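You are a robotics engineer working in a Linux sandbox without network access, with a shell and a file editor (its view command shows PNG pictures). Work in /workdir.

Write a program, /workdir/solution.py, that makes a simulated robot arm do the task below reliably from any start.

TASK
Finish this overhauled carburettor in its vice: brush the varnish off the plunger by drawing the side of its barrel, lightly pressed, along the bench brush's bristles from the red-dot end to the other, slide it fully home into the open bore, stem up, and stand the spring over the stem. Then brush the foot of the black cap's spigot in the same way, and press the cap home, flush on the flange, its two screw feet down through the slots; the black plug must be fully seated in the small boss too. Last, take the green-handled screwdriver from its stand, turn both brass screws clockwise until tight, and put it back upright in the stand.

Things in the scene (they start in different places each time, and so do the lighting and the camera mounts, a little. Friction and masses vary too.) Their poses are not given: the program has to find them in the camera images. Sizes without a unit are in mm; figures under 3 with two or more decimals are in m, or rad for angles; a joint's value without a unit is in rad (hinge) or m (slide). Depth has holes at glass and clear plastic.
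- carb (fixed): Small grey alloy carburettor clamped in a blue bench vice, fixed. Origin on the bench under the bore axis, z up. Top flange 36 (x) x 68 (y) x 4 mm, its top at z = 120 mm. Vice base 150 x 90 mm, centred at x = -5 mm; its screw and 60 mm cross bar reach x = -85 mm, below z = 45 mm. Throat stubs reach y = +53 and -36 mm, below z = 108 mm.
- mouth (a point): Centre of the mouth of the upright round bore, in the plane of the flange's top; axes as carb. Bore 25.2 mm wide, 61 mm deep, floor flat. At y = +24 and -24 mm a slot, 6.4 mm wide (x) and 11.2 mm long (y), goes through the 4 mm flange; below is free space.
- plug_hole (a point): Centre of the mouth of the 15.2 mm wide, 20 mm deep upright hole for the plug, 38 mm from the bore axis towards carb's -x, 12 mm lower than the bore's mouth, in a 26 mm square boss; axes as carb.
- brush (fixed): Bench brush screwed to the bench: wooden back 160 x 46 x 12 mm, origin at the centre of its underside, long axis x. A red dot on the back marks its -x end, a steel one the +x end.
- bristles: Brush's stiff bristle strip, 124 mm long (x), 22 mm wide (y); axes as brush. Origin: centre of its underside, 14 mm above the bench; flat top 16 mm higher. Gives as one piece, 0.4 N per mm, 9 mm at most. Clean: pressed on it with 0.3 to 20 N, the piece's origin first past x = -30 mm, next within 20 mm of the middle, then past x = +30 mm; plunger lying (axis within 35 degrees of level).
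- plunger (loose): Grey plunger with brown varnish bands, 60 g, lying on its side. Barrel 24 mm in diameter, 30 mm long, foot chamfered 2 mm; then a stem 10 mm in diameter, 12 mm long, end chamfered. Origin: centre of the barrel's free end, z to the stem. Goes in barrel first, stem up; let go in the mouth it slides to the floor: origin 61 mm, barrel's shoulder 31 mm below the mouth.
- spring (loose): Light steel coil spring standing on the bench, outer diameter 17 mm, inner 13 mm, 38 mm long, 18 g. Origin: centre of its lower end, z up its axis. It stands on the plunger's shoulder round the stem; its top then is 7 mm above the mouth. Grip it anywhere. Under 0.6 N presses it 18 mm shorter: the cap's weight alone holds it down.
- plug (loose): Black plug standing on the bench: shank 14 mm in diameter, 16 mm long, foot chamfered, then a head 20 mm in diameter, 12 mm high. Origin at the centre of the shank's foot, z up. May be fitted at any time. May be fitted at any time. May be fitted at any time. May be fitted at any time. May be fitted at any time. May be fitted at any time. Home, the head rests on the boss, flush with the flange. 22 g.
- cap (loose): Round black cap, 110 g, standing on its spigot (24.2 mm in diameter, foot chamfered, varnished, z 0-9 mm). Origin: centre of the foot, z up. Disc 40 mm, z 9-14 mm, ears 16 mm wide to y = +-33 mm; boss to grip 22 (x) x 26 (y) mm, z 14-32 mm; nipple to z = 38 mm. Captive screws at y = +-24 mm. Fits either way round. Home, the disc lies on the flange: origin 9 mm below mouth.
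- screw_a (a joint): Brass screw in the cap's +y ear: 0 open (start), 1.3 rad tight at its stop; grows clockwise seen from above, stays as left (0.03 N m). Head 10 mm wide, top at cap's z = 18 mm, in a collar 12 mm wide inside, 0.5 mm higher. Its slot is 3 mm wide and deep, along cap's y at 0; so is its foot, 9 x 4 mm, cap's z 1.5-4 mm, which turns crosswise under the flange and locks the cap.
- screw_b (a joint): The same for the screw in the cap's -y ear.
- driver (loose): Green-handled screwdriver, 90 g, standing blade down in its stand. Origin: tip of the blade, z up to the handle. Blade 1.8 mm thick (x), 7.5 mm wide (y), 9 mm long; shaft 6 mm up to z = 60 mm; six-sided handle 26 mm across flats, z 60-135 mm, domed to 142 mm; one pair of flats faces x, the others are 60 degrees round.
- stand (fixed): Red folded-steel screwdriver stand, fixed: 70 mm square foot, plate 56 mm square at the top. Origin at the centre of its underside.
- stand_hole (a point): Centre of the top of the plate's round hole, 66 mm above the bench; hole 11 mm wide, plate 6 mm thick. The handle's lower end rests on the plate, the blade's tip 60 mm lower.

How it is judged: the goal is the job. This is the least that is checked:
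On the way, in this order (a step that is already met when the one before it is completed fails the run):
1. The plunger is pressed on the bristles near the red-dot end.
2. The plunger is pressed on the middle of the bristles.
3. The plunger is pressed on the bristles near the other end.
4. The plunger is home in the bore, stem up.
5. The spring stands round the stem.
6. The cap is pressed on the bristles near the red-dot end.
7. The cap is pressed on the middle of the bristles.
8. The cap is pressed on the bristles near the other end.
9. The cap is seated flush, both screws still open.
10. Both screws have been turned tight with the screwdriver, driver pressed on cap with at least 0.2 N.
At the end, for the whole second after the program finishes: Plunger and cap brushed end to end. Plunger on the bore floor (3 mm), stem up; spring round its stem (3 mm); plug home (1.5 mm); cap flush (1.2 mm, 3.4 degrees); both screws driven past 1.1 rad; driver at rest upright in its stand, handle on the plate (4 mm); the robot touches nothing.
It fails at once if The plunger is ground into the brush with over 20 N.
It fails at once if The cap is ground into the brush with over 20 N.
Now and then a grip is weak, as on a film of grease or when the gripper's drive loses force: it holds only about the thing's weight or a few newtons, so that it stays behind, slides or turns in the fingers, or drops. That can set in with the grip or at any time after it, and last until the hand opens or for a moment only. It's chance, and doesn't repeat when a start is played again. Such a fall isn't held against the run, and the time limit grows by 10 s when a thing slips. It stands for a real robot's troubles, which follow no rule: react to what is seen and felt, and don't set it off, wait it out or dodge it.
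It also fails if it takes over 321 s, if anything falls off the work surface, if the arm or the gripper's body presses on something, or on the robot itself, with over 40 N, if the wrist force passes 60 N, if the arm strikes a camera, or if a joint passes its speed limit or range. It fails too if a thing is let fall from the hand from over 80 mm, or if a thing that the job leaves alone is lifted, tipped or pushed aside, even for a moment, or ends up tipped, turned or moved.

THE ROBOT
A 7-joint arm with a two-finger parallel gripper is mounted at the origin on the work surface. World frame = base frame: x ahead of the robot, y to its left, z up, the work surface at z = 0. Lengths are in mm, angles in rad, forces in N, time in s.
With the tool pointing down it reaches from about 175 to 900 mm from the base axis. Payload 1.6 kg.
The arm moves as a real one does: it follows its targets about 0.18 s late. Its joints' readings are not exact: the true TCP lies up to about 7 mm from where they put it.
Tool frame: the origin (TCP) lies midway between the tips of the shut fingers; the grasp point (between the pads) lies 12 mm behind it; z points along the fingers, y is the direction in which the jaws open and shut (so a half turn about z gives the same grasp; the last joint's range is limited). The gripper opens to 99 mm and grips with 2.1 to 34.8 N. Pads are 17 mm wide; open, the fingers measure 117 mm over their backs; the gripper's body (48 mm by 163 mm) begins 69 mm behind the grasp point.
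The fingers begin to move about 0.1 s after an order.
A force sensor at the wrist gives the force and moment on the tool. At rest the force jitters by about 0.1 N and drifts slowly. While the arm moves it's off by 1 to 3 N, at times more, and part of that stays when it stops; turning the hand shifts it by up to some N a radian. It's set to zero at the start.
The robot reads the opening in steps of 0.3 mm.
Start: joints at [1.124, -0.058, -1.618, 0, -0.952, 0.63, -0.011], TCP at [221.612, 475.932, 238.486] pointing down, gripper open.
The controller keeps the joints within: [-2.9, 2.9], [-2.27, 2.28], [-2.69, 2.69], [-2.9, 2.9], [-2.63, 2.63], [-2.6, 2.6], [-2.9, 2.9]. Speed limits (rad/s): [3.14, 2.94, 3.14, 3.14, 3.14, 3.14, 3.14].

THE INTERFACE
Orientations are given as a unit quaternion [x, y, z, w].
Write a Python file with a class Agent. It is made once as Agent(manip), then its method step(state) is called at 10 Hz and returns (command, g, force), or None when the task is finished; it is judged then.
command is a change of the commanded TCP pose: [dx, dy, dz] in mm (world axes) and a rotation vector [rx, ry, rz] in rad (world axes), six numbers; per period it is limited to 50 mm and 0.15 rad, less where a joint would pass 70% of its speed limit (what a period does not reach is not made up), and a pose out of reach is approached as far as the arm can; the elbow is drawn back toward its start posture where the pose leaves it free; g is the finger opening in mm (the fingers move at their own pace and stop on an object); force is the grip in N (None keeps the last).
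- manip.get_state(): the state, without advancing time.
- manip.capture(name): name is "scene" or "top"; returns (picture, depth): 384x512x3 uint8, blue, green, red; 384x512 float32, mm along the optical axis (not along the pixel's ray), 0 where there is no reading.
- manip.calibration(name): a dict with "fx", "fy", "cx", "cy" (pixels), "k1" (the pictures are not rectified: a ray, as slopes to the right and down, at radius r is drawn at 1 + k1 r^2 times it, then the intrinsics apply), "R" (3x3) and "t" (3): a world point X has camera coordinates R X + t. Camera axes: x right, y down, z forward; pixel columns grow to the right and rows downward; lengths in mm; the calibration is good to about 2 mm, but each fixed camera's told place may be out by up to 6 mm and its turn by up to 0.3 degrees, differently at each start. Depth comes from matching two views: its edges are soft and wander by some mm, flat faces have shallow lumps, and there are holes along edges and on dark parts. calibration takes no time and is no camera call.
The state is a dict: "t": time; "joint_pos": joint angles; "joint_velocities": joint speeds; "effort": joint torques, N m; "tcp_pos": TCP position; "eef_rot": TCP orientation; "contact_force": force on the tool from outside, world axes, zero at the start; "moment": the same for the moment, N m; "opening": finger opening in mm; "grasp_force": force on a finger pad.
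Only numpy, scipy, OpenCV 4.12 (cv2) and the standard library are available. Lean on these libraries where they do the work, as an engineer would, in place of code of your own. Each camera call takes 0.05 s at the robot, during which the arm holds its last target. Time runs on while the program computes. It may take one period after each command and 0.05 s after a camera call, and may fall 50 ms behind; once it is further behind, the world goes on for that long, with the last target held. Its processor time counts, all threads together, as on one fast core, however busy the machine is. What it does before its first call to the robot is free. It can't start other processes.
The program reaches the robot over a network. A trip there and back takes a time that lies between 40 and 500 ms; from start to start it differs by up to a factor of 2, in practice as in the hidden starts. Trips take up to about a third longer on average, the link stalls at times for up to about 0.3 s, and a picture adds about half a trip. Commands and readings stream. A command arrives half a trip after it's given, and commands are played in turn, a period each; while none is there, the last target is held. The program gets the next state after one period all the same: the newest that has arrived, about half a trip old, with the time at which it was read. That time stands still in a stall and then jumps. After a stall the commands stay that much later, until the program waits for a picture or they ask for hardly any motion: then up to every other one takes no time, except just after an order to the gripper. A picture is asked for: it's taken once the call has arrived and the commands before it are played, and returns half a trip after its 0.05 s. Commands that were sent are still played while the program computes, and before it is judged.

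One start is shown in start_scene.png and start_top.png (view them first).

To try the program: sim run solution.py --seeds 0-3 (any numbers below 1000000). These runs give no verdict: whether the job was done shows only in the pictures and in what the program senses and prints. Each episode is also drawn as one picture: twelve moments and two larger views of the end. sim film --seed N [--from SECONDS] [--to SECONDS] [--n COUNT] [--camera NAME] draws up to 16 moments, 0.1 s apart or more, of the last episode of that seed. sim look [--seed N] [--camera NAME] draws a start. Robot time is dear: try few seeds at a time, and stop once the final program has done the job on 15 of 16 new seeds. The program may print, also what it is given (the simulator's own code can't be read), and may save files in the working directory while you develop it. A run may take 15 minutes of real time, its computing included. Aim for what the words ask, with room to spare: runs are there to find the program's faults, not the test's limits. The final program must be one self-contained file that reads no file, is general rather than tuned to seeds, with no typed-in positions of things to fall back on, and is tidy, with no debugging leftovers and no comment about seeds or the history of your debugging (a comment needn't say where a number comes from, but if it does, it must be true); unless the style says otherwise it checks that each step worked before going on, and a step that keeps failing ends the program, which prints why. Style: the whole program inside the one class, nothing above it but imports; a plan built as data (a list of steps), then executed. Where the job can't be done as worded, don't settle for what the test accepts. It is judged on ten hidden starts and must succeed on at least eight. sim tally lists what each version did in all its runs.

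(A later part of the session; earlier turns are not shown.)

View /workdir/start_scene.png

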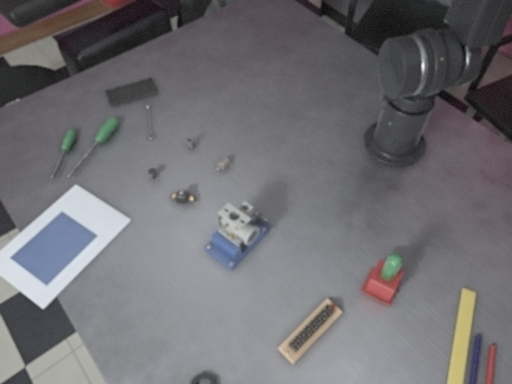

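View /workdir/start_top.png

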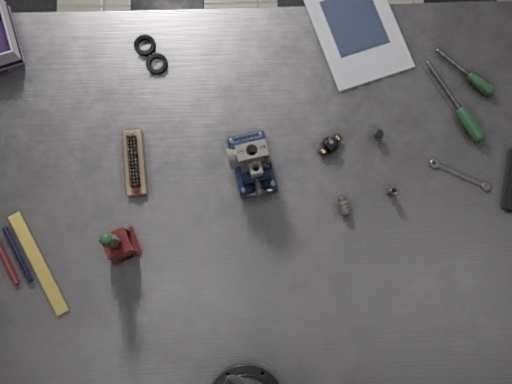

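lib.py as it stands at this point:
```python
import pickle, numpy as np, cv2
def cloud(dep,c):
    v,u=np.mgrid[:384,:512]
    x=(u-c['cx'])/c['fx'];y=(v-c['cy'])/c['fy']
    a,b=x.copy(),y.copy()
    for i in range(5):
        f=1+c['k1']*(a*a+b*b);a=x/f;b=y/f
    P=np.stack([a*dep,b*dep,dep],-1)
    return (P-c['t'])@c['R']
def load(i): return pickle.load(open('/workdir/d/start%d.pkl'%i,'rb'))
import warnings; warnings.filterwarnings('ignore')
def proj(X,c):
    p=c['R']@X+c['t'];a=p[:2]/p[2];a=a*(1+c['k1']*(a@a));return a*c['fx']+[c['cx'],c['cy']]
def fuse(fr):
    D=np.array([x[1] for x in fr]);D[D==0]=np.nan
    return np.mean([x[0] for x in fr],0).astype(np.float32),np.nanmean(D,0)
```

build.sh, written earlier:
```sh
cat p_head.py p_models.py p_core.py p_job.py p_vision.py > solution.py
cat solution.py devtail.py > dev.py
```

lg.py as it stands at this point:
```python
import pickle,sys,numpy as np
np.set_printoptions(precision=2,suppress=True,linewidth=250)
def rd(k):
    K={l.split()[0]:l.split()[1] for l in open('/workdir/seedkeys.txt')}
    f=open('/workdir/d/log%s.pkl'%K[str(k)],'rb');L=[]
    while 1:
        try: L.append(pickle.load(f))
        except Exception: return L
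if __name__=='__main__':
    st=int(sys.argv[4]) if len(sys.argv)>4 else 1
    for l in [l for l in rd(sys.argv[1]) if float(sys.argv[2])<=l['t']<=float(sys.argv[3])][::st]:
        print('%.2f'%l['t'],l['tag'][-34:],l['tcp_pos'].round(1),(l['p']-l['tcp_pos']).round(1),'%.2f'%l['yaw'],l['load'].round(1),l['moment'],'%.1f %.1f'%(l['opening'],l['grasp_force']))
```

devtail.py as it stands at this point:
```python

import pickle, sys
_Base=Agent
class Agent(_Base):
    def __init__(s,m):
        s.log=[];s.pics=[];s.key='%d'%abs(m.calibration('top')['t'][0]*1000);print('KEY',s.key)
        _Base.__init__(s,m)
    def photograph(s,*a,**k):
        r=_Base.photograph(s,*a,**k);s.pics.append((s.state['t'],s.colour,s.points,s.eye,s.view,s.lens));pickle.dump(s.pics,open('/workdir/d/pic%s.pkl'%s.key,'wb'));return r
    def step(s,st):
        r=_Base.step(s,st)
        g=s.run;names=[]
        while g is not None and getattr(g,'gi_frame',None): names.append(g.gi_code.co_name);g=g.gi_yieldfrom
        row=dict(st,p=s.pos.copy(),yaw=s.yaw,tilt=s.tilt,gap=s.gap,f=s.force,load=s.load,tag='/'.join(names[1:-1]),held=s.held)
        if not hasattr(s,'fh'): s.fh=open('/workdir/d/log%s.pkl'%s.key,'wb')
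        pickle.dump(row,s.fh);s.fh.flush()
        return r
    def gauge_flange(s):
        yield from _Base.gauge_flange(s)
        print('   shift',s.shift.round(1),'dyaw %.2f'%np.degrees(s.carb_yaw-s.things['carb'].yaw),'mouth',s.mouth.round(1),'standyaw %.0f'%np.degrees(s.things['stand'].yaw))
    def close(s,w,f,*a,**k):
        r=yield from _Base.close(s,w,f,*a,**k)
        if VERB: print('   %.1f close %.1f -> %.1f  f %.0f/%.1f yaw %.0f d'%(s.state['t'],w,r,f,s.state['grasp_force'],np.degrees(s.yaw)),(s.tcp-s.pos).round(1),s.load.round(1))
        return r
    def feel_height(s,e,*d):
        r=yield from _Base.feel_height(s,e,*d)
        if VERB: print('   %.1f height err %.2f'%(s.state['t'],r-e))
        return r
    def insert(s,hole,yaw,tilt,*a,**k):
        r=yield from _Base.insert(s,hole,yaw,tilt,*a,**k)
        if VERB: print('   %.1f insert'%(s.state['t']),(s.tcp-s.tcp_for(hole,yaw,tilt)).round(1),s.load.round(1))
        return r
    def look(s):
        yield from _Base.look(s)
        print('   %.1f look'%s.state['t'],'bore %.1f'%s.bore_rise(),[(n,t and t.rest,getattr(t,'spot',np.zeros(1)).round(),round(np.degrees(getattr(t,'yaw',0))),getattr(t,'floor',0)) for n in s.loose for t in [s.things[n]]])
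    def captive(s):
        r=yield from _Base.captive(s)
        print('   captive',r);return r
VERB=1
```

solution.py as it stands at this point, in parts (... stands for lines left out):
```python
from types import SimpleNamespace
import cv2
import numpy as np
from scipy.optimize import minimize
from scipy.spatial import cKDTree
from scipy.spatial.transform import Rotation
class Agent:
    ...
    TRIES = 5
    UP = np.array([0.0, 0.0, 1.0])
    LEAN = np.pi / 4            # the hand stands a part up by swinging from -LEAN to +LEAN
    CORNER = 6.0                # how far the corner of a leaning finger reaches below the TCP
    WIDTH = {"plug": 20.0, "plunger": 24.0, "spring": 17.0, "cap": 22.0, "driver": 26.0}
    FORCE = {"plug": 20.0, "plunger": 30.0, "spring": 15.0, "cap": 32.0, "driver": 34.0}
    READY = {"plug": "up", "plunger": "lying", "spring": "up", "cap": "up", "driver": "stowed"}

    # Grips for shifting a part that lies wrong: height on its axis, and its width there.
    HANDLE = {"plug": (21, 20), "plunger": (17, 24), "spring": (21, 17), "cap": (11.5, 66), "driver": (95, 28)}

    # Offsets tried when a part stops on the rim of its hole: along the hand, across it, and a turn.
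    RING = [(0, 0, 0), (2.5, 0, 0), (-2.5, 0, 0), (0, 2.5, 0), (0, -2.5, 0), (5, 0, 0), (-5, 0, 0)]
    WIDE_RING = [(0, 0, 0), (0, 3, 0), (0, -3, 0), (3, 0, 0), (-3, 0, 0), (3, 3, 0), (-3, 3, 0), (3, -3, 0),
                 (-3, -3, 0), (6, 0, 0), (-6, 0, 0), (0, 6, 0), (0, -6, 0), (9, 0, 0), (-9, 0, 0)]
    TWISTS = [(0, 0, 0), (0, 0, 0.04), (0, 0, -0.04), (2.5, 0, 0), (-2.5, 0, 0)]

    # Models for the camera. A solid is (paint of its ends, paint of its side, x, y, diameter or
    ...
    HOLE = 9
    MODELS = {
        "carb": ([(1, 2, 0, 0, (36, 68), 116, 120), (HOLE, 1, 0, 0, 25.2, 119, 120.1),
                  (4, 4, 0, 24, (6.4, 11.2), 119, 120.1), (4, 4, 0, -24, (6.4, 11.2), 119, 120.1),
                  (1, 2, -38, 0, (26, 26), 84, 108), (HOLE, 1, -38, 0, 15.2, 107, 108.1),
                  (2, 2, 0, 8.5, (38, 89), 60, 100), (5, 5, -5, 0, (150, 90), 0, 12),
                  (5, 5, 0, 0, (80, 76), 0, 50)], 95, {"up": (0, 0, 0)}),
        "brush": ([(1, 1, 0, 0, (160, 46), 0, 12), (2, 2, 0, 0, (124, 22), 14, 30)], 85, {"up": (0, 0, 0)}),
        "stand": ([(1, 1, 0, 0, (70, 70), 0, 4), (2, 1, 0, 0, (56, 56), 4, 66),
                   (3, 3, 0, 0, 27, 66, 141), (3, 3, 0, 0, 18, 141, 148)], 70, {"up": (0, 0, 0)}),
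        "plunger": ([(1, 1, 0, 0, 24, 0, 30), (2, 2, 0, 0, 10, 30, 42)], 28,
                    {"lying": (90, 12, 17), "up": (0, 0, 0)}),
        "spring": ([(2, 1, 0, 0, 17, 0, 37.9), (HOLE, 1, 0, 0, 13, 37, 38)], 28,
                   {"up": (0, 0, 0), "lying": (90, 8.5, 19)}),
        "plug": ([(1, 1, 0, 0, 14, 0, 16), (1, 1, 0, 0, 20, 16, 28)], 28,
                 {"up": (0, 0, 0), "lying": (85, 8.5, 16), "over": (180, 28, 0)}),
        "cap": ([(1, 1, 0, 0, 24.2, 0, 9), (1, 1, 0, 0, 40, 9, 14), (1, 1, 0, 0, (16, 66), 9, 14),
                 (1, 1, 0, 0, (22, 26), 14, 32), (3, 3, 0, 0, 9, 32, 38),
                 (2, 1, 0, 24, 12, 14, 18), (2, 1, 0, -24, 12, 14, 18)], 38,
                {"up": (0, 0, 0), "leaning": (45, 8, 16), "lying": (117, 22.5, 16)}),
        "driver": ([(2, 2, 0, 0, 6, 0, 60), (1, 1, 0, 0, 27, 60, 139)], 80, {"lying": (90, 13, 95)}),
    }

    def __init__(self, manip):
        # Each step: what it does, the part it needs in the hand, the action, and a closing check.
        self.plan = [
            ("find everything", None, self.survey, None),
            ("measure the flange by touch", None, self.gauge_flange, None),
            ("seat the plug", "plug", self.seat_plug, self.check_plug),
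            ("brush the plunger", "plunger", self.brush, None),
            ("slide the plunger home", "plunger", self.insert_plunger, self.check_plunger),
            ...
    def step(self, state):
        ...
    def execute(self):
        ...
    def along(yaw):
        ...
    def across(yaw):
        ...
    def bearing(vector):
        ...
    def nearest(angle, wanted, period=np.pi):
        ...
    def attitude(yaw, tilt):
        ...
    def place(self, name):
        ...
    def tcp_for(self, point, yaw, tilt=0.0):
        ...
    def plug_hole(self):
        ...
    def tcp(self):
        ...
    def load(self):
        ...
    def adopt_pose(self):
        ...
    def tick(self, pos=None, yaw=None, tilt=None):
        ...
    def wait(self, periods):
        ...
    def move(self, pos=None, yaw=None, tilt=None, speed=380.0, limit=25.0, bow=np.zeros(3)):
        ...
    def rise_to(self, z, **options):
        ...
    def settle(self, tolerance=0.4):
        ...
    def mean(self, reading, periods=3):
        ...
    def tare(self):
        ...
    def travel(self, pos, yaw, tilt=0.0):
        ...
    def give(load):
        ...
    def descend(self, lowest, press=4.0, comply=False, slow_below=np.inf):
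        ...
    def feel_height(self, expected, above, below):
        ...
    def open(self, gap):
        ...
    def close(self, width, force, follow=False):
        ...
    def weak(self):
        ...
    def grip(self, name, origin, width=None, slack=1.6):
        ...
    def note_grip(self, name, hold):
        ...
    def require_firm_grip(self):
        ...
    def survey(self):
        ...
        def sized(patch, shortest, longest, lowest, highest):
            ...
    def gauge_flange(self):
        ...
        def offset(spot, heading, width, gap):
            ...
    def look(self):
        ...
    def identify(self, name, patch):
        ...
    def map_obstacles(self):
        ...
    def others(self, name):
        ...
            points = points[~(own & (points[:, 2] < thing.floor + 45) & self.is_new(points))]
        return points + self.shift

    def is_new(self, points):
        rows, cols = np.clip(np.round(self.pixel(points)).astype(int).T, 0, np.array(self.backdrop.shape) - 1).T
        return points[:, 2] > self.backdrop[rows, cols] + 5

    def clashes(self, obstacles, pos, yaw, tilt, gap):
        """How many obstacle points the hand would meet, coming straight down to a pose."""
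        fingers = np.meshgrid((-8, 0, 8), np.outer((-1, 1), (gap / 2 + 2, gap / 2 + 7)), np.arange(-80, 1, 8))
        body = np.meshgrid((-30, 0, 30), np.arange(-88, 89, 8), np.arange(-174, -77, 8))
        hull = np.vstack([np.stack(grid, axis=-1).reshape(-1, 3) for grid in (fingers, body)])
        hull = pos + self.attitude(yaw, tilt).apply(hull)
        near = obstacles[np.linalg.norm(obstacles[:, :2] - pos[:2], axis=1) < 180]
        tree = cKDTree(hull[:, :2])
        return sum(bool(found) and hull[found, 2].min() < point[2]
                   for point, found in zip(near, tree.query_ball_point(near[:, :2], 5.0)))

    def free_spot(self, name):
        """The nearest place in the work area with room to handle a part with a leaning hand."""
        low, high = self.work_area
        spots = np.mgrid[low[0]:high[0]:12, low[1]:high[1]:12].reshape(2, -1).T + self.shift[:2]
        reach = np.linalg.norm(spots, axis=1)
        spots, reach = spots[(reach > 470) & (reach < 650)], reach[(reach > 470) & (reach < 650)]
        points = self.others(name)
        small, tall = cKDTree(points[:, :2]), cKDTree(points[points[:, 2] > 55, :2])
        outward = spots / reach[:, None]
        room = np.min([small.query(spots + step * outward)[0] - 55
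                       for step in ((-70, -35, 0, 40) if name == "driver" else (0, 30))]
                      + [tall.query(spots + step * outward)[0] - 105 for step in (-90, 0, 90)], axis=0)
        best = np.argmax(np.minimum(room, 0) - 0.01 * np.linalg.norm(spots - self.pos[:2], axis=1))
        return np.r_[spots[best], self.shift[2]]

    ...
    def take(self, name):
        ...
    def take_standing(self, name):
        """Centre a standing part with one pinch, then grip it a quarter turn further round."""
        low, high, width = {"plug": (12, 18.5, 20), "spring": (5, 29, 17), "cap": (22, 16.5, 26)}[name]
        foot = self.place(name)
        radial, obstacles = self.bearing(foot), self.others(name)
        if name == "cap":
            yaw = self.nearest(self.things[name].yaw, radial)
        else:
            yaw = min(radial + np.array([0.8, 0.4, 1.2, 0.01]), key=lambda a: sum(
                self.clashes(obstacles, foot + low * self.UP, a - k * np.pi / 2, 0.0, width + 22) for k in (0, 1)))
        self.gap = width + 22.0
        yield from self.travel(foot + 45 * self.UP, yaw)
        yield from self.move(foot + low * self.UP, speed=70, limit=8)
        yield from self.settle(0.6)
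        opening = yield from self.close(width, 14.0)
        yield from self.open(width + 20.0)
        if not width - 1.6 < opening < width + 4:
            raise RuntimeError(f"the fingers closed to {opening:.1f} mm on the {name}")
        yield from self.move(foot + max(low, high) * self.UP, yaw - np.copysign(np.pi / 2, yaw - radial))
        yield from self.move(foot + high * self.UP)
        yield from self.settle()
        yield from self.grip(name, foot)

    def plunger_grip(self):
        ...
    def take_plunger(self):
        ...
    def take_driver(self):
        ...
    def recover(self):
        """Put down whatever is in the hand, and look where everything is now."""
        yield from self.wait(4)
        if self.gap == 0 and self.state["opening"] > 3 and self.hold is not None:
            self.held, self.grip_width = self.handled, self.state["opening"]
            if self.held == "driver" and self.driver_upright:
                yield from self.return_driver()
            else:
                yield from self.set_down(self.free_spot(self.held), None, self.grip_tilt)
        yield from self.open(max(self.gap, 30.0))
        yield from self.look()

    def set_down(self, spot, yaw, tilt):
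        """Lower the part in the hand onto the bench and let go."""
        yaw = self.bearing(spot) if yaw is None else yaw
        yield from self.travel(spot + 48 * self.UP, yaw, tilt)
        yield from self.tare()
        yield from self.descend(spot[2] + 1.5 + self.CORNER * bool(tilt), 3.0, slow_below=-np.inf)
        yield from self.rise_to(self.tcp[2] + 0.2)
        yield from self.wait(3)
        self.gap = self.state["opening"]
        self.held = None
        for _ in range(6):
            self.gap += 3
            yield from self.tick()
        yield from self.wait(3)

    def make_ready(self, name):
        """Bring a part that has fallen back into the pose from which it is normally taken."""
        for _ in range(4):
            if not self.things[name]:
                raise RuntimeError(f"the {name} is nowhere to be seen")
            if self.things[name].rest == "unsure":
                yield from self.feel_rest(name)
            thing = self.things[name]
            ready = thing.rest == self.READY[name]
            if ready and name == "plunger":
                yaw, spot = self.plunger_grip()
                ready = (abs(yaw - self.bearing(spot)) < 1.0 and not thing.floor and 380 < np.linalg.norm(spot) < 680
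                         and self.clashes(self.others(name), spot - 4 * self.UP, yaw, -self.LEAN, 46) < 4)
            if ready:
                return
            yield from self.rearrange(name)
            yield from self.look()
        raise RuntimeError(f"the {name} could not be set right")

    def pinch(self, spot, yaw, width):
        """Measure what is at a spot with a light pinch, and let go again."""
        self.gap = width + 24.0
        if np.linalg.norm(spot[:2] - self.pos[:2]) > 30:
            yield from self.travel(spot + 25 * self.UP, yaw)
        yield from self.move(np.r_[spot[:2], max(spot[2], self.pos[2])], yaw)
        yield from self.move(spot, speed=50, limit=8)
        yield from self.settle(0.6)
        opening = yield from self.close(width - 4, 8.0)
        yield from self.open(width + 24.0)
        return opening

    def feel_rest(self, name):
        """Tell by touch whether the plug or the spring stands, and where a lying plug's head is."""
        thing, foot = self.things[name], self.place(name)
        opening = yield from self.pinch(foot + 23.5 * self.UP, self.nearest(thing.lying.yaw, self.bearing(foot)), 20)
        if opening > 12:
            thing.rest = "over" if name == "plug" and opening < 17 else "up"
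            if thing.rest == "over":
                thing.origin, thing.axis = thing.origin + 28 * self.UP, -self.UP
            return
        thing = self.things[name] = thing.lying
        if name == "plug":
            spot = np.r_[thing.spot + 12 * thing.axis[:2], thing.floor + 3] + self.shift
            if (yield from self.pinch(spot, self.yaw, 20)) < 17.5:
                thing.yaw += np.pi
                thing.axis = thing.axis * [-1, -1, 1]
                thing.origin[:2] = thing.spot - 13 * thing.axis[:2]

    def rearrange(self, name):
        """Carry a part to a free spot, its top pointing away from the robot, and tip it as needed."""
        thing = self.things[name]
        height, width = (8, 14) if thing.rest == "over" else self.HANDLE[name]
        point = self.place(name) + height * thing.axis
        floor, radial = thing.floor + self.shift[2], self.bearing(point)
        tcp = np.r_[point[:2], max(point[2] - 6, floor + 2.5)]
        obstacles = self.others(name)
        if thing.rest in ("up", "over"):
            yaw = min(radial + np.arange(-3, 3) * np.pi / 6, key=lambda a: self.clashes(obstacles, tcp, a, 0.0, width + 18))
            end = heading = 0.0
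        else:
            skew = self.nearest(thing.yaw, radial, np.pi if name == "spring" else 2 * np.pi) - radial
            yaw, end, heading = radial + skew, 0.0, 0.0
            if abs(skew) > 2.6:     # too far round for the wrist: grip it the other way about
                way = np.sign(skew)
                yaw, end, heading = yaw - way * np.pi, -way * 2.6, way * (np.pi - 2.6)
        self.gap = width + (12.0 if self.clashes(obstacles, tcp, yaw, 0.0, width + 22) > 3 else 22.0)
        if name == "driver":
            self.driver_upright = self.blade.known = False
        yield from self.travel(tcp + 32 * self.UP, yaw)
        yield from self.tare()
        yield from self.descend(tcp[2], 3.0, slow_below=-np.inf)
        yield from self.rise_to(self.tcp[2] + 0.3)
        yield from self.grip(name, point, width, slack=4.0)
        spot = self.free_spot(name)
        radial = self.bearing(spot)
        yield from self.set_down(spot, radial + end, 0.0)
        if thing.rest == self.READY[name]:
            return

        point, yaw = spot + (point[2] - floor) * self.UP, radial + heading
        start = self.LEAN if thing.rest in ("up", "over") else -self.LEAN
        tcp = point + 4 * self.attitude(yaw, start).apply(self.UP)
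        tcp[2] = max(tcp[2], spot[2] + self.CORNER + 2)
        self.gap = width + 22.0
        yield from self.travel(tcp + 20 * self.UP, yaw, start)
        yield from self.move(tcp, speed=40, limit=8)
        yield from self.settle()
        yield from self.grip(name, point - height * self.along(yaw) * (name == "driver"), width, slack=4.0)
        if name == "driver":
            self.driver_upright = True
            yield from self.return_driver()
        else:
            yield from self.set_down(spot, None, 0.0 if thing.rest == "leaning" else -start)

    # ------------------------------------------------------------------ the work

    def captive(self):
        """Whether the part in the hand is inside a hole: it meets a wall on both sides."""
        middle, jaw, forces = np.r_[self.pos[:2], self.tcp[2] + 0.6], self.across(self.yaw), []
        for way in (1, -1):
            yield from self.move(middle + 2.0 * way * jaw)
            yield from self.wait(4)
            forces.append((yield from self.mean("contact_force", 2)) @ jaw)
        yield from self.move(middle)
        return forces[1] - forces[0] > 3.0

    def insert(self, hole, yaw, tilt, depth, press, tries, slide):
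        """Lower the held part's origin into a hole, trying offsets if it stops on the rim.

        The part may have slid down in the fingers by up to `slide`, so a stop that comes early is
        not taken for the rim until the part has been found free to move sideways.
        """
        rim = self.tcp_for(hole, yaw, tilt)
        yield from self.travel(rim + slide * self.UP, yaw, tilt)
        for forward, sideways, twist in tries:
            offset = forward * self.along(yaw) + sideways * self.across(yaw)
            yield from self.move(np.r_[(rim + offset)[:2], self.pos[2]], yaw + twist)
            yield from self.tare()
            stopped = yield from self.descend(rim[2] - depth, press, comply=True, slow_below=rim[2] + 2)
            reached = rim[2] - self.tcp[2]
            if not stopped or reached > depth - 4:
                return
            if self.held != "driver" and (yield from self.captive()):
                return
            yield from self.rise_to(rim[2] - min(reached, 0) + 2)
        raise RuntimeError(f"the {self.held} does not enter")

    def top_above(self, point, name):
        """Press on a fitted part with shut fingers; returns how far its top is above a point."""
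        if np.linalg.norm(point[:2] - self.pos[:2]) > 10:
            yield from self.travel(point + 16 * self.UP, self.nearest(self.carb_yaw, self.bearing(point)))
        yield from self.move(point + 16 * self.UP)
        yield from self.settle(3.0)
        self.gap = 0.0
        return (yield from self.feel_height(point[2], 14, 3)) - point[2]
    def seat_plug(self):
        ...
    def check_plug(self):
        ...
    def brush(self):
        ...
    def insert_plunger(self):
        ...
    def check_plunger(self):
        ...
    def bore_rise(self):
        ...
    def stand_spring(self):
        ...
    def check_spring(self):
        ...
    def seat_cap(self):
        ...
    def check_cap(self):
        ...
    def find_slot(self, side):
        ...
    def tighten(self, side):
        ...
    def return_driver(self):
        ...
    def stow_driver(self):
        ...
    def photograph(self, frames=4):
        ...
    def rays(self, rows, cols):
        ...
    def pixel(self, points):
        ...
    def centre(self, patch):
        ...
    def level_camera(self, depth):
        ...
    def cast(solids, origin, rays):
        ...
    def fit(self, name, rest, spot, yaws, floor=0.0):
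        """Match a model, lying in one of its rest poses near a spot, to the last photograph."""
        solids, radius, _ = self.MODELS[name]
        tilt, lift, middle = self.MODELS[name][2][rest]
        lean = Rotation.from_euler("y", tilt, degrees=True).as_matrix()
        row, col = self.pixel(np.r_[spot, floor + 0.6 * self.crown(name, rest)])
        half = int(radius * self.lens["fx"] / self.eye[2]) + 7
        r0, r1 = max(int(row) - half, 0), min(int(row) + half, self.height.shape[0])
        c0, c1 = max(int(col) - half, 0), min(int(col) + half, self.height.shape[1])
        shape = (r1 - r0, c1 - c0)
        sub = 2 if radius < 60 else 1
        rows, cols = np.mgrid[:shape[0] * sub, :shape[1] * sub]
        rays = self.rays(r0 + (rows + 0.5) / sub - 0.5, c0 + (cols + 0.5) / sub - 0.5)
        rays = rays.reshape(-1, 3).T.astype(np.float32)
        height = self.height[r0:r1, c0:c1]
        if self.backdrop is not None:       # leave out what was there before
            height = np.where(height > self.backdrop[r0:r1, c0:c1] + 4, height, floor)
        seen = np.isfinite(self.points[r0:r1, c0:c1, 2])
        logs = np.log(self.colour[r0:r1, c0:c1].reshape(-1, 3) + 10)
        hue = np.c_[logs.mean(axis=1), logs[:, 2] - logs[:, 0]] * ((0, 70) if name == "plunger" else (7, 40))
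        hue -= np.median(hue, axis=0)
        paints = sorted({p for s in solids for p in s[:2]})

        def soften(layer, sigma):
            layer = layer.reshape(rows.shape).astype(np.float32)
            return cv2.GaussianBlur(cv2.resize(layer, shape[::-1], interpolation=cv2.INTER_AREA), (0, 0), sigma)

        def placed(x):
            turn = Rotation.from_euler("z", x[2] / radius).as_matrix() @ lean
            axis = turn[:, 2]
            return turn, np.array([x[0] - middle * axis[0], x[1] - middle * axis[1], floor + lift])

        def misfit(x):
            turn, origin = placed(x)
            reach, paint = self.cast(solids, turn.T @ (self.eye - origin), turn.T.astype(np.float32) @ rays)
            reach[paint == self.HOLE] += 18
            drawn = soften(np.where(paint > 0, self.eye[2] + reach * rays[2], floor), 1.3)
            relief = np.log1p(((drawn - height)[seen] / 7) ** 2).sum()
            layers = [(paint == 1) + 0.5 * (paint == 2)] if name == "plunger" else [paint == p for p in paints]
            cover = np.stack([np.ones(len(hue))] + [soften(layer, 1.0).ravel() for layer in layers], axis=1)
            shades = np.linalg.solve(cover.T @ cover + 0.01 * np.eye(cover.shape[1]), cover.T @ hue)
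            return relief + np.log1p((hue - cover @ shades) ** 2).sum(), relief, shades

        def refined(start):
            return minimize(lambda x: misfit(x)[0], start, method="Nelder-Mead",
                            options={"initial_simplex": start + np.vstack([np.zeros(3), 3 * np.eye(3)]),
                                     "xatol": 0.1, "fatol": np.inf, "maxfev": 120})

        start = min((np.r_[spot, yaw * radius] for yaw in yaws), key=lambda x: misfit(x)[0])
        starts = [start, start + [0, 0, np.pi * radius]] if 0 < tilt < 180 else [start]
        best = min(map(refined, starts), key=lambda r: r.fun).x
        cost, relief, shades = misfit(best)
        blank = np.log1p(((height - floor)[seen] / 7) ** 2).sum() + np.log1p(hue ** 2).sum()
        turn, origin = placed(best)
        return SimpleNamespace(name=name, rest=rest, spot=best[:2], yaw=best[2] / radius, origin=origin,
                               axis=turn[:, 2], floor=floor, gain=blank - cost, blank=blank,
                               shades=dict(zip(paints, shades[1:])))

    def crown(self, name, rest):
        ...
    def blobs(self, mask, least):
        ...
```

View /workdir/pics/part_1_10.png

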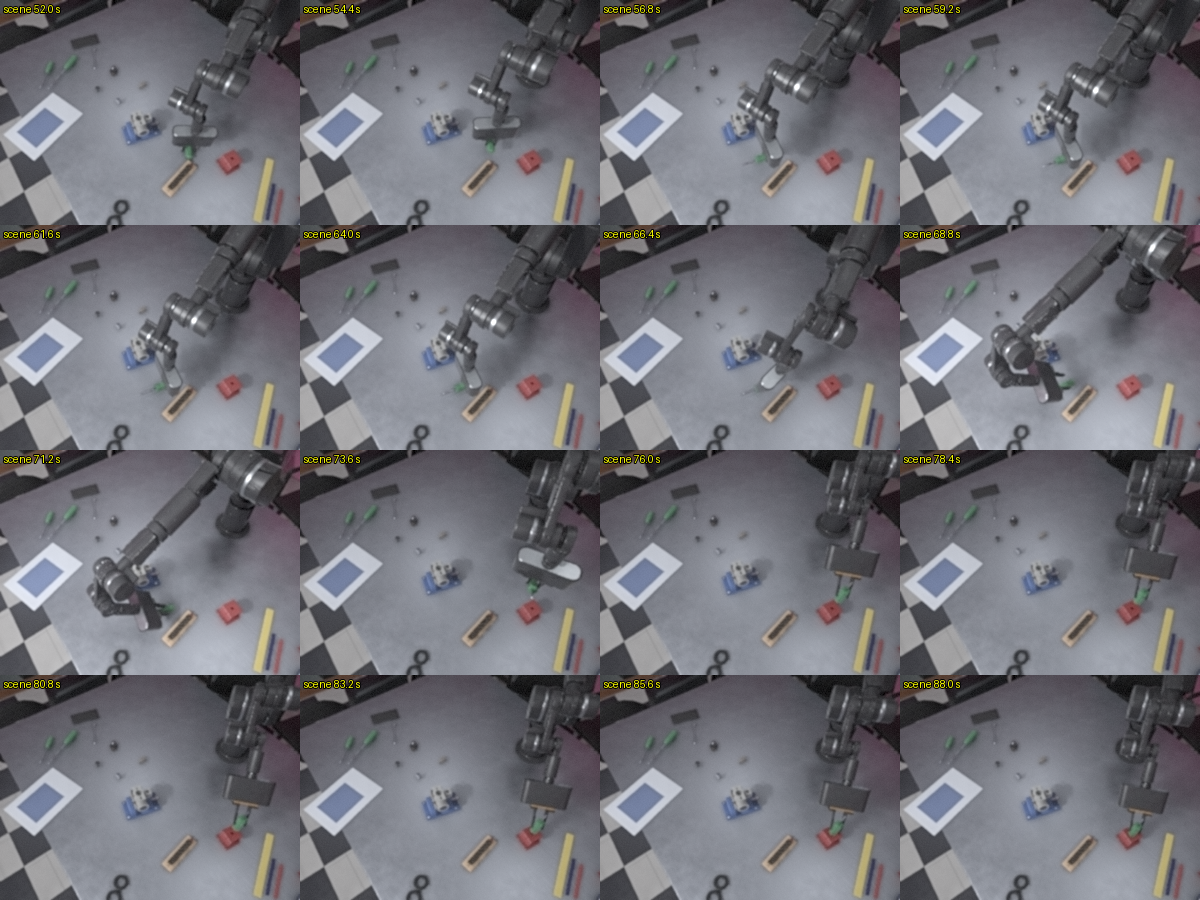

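```bash
cd /workdir; python3 - <<'E'
s=open('p_job.py').read()
a=s.index("    def clashes");b=s.index("    def free_spot")
s=s[:a]+'''    def clashes(self, obstacles, pos, yaw, tilt, gap):
        """How many obstacle points the fingers and the body would meet, coming straight down to a pose."""
        fingers = np.meshgrid((-6, 0, 6), np.outer((-1, 1), (gap / 2 + 2, gap / 2 + 7)), np.arange(-80, 1, 8))
        body = np.meshgrid(np.arange(-26, 27, 6.5), np.arange(-84, 85, 7), np.arange(-173, -76, 8))
        near, counts = obstacles[np.linalg.norm(obstacles[:, :2] - pos[:2], axis=1) < 180], []
        for grid in (fingers, body):
            hull = pos + self.attitude(yaw, tilt).apply(np.stack(grid, axis=-1).reshape(-1, 3))
            tall = near[near[:, 2] > hull[:, 2].min()]
            under = cKDTree(hull[:, :2]).query_ball_point(tall[:, :2], 4.6)
            counts.append(sum(bool(found) and hull[found, 2].min() < top for top, found in zip(tall[:, 2], under)))
        return np.array(counts)

'''+s[b:]
s=s.replace("""            yaw = min(radial + np.array([0.8, 0.4, 1.2, 0.01]), key=lambda a: sum(
                self.clashes(obstacles, foot + low * self.UP, a - k * np.pi / 2, 0.0, width + 22) for k in (0, 1)))
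""","""            yaw = radial + np.pi / 4
""").replace("        radial, obstacles = self.bearing(foot), self.others(name)\n        if name == \"cap\":\n            yaw = self.nearest(self.things[name].yaw, radial)\n        else:\n            yaw = radial + np.pi / 4\n",
"        radial = self.bearing(foot)\n        yaw = self.nearest(self.things[name].yaw, radial) if name == \"cap\" else radial + np.pi / 4\n")
a=s.index("    def make_ready");b=s.index("    # ------------------------------------------------------------------ the work")
s=s[:a]+'''    def make_ready(self, name):
        """Bring a part that has fallen back into a pose from which it can be taken as usual."""
        for _ in range(4):
            if not self.things[name]:
                raise RuntimeError(f"the {name} is nowhere to be seen")
            if self.things[name].rest == "unsure":
                yield from self.feel_rest(name)
            if self.things[name].rest == self.READY[name] and self.has_room(name):
                return
            point, yaw = yield from self.relocate(name)
            if self.things[name].rest != self.READY[name]:
                yield from self.tip(name, point, yaw)
            yield from self.look()
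        raise RuntimeError(f"the {name} could not be set right")

    def has_room(self, name):
        """Whether the usual grip on a part is free."""
        if name == "driver":
            return True
        if name == "plunger":
            yaw, spot = self.plunger_grip()
            poses = [(spot - 4 * self.UP, yaw, -self.LEAN)]
            if abs(yaw - self.bearing(spot)) > 1.05 or self.things[name].floor or not 380 < np.linalg.norm(spot) < 680:
                return False
        else:
            poses = [(self.place(name) + 12 * self.UP, yaw, 0.0) for yaw in np.arange(4) * np.pi / 4]
        return all(self.clashes(self.others(name), *pose, 44).sum() < 4 for pose in poses)

    def plan_grip(self, name, point, options):
        """Of the (yaw, width) options for gripping a point, each with several tilts, the one with most room."""
        obstacles, floor = self.others(name), self.things[name].floor + self.shift[2]
        radial, grips = self.bearing(point), []
        for rank, (yaw, width) in enumerate(options):
            yaw = self.nearest(yaw, radial)
            for tilt in (0.0, -0.45, 0.45):
                tcp = point + 6 * self.attitude(yaw, tilt).apply(self.UP)
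                tcp[2] = max(tcp[2], floor + 2.5 + 8.5 * abs(np.sin(tilt)))
                fingers, body = self.clashes(obstacles, tcp, yaw, tilt, width + 16)
                if body < 3:
                    grips.append((fingers + 3 * body + 3 * abs(tilt) + 0.1 * rank, tcp, yaw, tilt, width))
                if fingers + body == rank == tilt == 0:
                    return grips[0][1:]
        if not grips:
            raise RuntimeError(f"the {name} lies where the hand cannot get at it")
        return min(grips, key=lambda grip: grip[0])[1:]

    def reach(self, tcp, yaw, tilt, width):
        """Bring the open fingers down round something, by feel."""
        self.gap = width + 16.0
        if np.linalg.norm(tcp[:2] - self.pos[:2]) > 20 or abs(yaw - self.yaw) + abs(tilt - self.tilt) > 0.1:
            yield from self.travel(tcp + 24 * self.UP, yaw, tilt)
        yield from self.move(np.r_[tcp[:2], max(tcp[2], self.pos[2])], yaw, tilt)
        yield from self.tare()
        if (yield from self.descend(tcp[2], 3.0, slow_below=-np.inf)):
            yield from self.rise_to(self.tcp[2] + 0.5)

    def pinch(self, name, point, yaws):
        """Measure what is at a point with a light pinch, and let go again."""
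        yield from self.reach(*self.plan_grip(name, point, [(yaw, 26) for yaw in yaws]))
        opening = yield from self.close(16, 8.0)
        yield from self.open(42.0)
        return opening

    def feel_rest(self, name):
        """Tell by touch whether the plug or the spring stands, and where a lying plug's head is."""
        thing, foot = self.things[name], self.place(name)
        opening = yield from self.pinch(name, foot + 29.5 * self.UP, thing.lying.yaw + np.arange(4) * np.pi / 4)
        if opening > 12:
            thing.rest = "over" if name == "plug" and opening < 17 else "up"
            if thing.rest == "over":
                thing.origin, thing.axis = thing.origin + 28 * self.UP, -self.UP
            return
        thing = self.things[name] = thing.lying
        if name == "plug":
            end = np.r_[thing.spot + 11 * thing.axis[:2], thing.floor + 9] + self.shift
            if (yield from self.pinch(name, end, [thing.yaw])) < 17.5:
                thing.yaw += np.pi
                thing.axis = thing.axis * [-1, -1, 1]
                thing.origin[:2] = thing.spot - 13 * thing.axis[:2]

    def handle(self, name):
        """Where on its axis a misplaced part is gripped, and its width there."""
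        rest = self.things[name].rest
        return (8, 14) if rest == "over" else (27, 26) if (name, rest) == ("cap", "up") else self.HANDLE[name]

    def relocate(self, name):
        """Carry a part to a free spot, its top away from the robot; returns its grip point and heading."""
        thing = self.things[name]
        height, width = self.handle(name)
        point, options = self.place(name) + height * thing.axis, [(thing.yaw, width)]
        upright = thing.rest in ("up", "over")
        if upright:
            options += [(thing.yaw + np.pi / 2, 22)] if name == "cap" else [(thing.yaw + k * np.pi / 6, width) for k in range(1, 6)]
        elif name in self.LENGTH:
            options.append((thing.yaw + np.pi / 2, self.LENGTH[name]))
        tcp, yaw, tilt, width = self.plan_grip(name, point, options)
        if not upright and width == self.LENGTH.get(name):
            tcp += (width / 2 - height) * thing.axis * [1, 1, 0]
        if name == "driver":
            self.driver_upright = self.blade.known = False
        yield from self.reach(tcp, yaw, tilt, width)
        yield from self.grip(name, point, width, slack=4.0)

        spot = self.free_spot(name)
        radial, ahead = self.bearing(spot), 0.0 if upright else thing.yaw - yaw
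        end = self.nearest(radial - ahead, radial, np.pi if name == "spring" else 2 * np.pi)
        end = radial + np.clip(end - radial, -2.6, 2.6)     # as far as the wrist turns
        offset = Rotation.from_euler("z", end - yaw).apply((point - self.pos) * [1, 1, 0])
        rise = point[2] - thing.floor - self.shift[2]
        yield from self.set_down(spot - offset, end, tilt)
        return spot + rise * self.UP, self.nearest(end + ahead, radial)

    def tip(self, name, point, yaw):
        """Swing a part about the jaws' axis: stand up one that lies, lay down one that stands wrongly."""
        rest, (height, width) = self.things[name].rest, self.handle(name)
        start = self.LEAN if rest in ("up", "over") else -self.LEAN
        tcp = point + 4 * self.attitude(yaw, start).apply(self.UP)
        tcp[2] = max(tcp[2], self.shift[2] + self.CORNER + 1)
        self.gap = width + 22.0
        yield from self.travel(tcp + 20 * self.UP, yaw, start)
        yield from self.move(tcp, speed=30, limit=8)
        yield from self.settle()
        yield from self.grip(name, point - height * self.along(yaw) * (name == "driver"), width, slack=4.0)
        if name == "driver":
            self.driver_upright = True
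            yield from self.return_driver()
        else:
            yield from self.set_down(np.r_[point[:2], self.shift[2]], self.bearing(point), 0.0 if rest == "leaning" else -start)

'''+s[b:]
s=s.replace("""                yield from self.set_down(self.free_spot(self.held), None, self.grip_tilt)""","""                spot = self.free_spot(self.held)
                yield from self.set_down(spot, self.bearing(spot), self.grip_tilt)""").replace("        yaw = self.bearing(spot) if yaw is None else yaw\n","")
s=s.replace("spot[2] + 1.5 + self.CORNER * bool(tilt)","spot[2]")
open('p_job.py','w').write(s)
s=open('p_head.py').read()
s=s.replace('''"driver": (95, 28)}\n''','''"driver": (95, 28)}\n    LENGTH = {"plug": 28, "plunger": 42}        # these can also be gripped end to end\n''')
open('p_head.py','w').write(s)
s=open('p_vision.py').read()
s=s.replace('''((0, 70) if name == "plunger" else (7, 40))''','''self.HUE_WEIGHTS.get(name, (7, 40))''')
open('p_vision.py','w').write(s)
s=open('p_models.py').read()
s=s.replace('''{"lying": (90, 13, 95)}),\n    }\n''','''{"lying": (90, 13, 95)}),\n    }\n    # Weights of brightness and warmth in a fit, for parts whose thin end a shadow would mimic.\n    HUE_WEIGHTS = {"plunger": (0, 70), "driver": (0, 0)}\n''')
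open('p_models.py','w').write(s)
E
sh build.sh; cat > tl.py <<'E'
from lib import *
import sys,time
exec(open('solution.py').read())
K={l.split()[0]:l.split()[1] for l in open('seedkeys.txt')}
pics=pickle.load(open('d/pic%s.pkl'%K[sys.argv[1]],'rb'))
class M:
    def calibration(s,n): return pics[0][5]
    def get_state(s): return load(0)['st']
a=Agent(M())
def ph(i):
    t,a.colour,a.points,a.eye,a.view,_=pics[i];a.height=np.nan_to_num(a.points[...,2]).astype(np.float32)
a.photograph=lambda: ph(0)
for _ in a.survey(): pass
name=sys.argv[2];ims=[]
for i in map(int,sys.argv[3:]):
    ph(i);a.map_obstacles()
    raised=a.height-cv2.dilate(a.backdrop,np.ones((3,3),np.uint8))
    for b in a.blobs(raised>7,18):
        f=a.identify(name,b);print(i,b.sum(),a.centre(b).round(),f.rest,f.spot.round(),round(np.degrees(f.yaw)),round(f.gain),round(f.blank),f.floor)
    ims.append(np.hstack([a.colour.astype(np.uint8),cv2.applyColorMap(np.clip(raised*6+30,0,255).astype(np.uint8),2)]))
cv2.imwrite('a.png',cv2.resize(np.vstack(ims),None,fx=1.8,fy=1.8))
E
python3 tl.py 10 driver 1 2
```

View /workdir/a.png

```text
1 432 [447. 169.] lying [445. 166.] 55 864 1062 0.0
1 316 [ 467. -376.] lying [ 468. -378.] 242 71 676 0.0
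1 154 [ 407. -214.] lying [ 407. -213.] 210 -490 277 0.0
1 86 [ 556. -202.] lying [ 558. -205.] 181 -659 161 0.0
1 83 [ 597. -324.] lying [ 598. -324.] 360 -634 166 0.0
2 457 [347. 438.] lying [345. 443.] 331 1032 1300 0.0
2 335 [ 468. -376.] lying [ 468. -378.] 241 96 704 0.0
2 155 [ 407. -214.] lying [ 409. -215.] 361 -418 296 0.0
2 82 [ 597. -323.] lying [ 600. -320.] 236 -658 167 0.0
2 78 [ 554. -202.] lying [ 556. -205.] 181 -702 144 0.0
```

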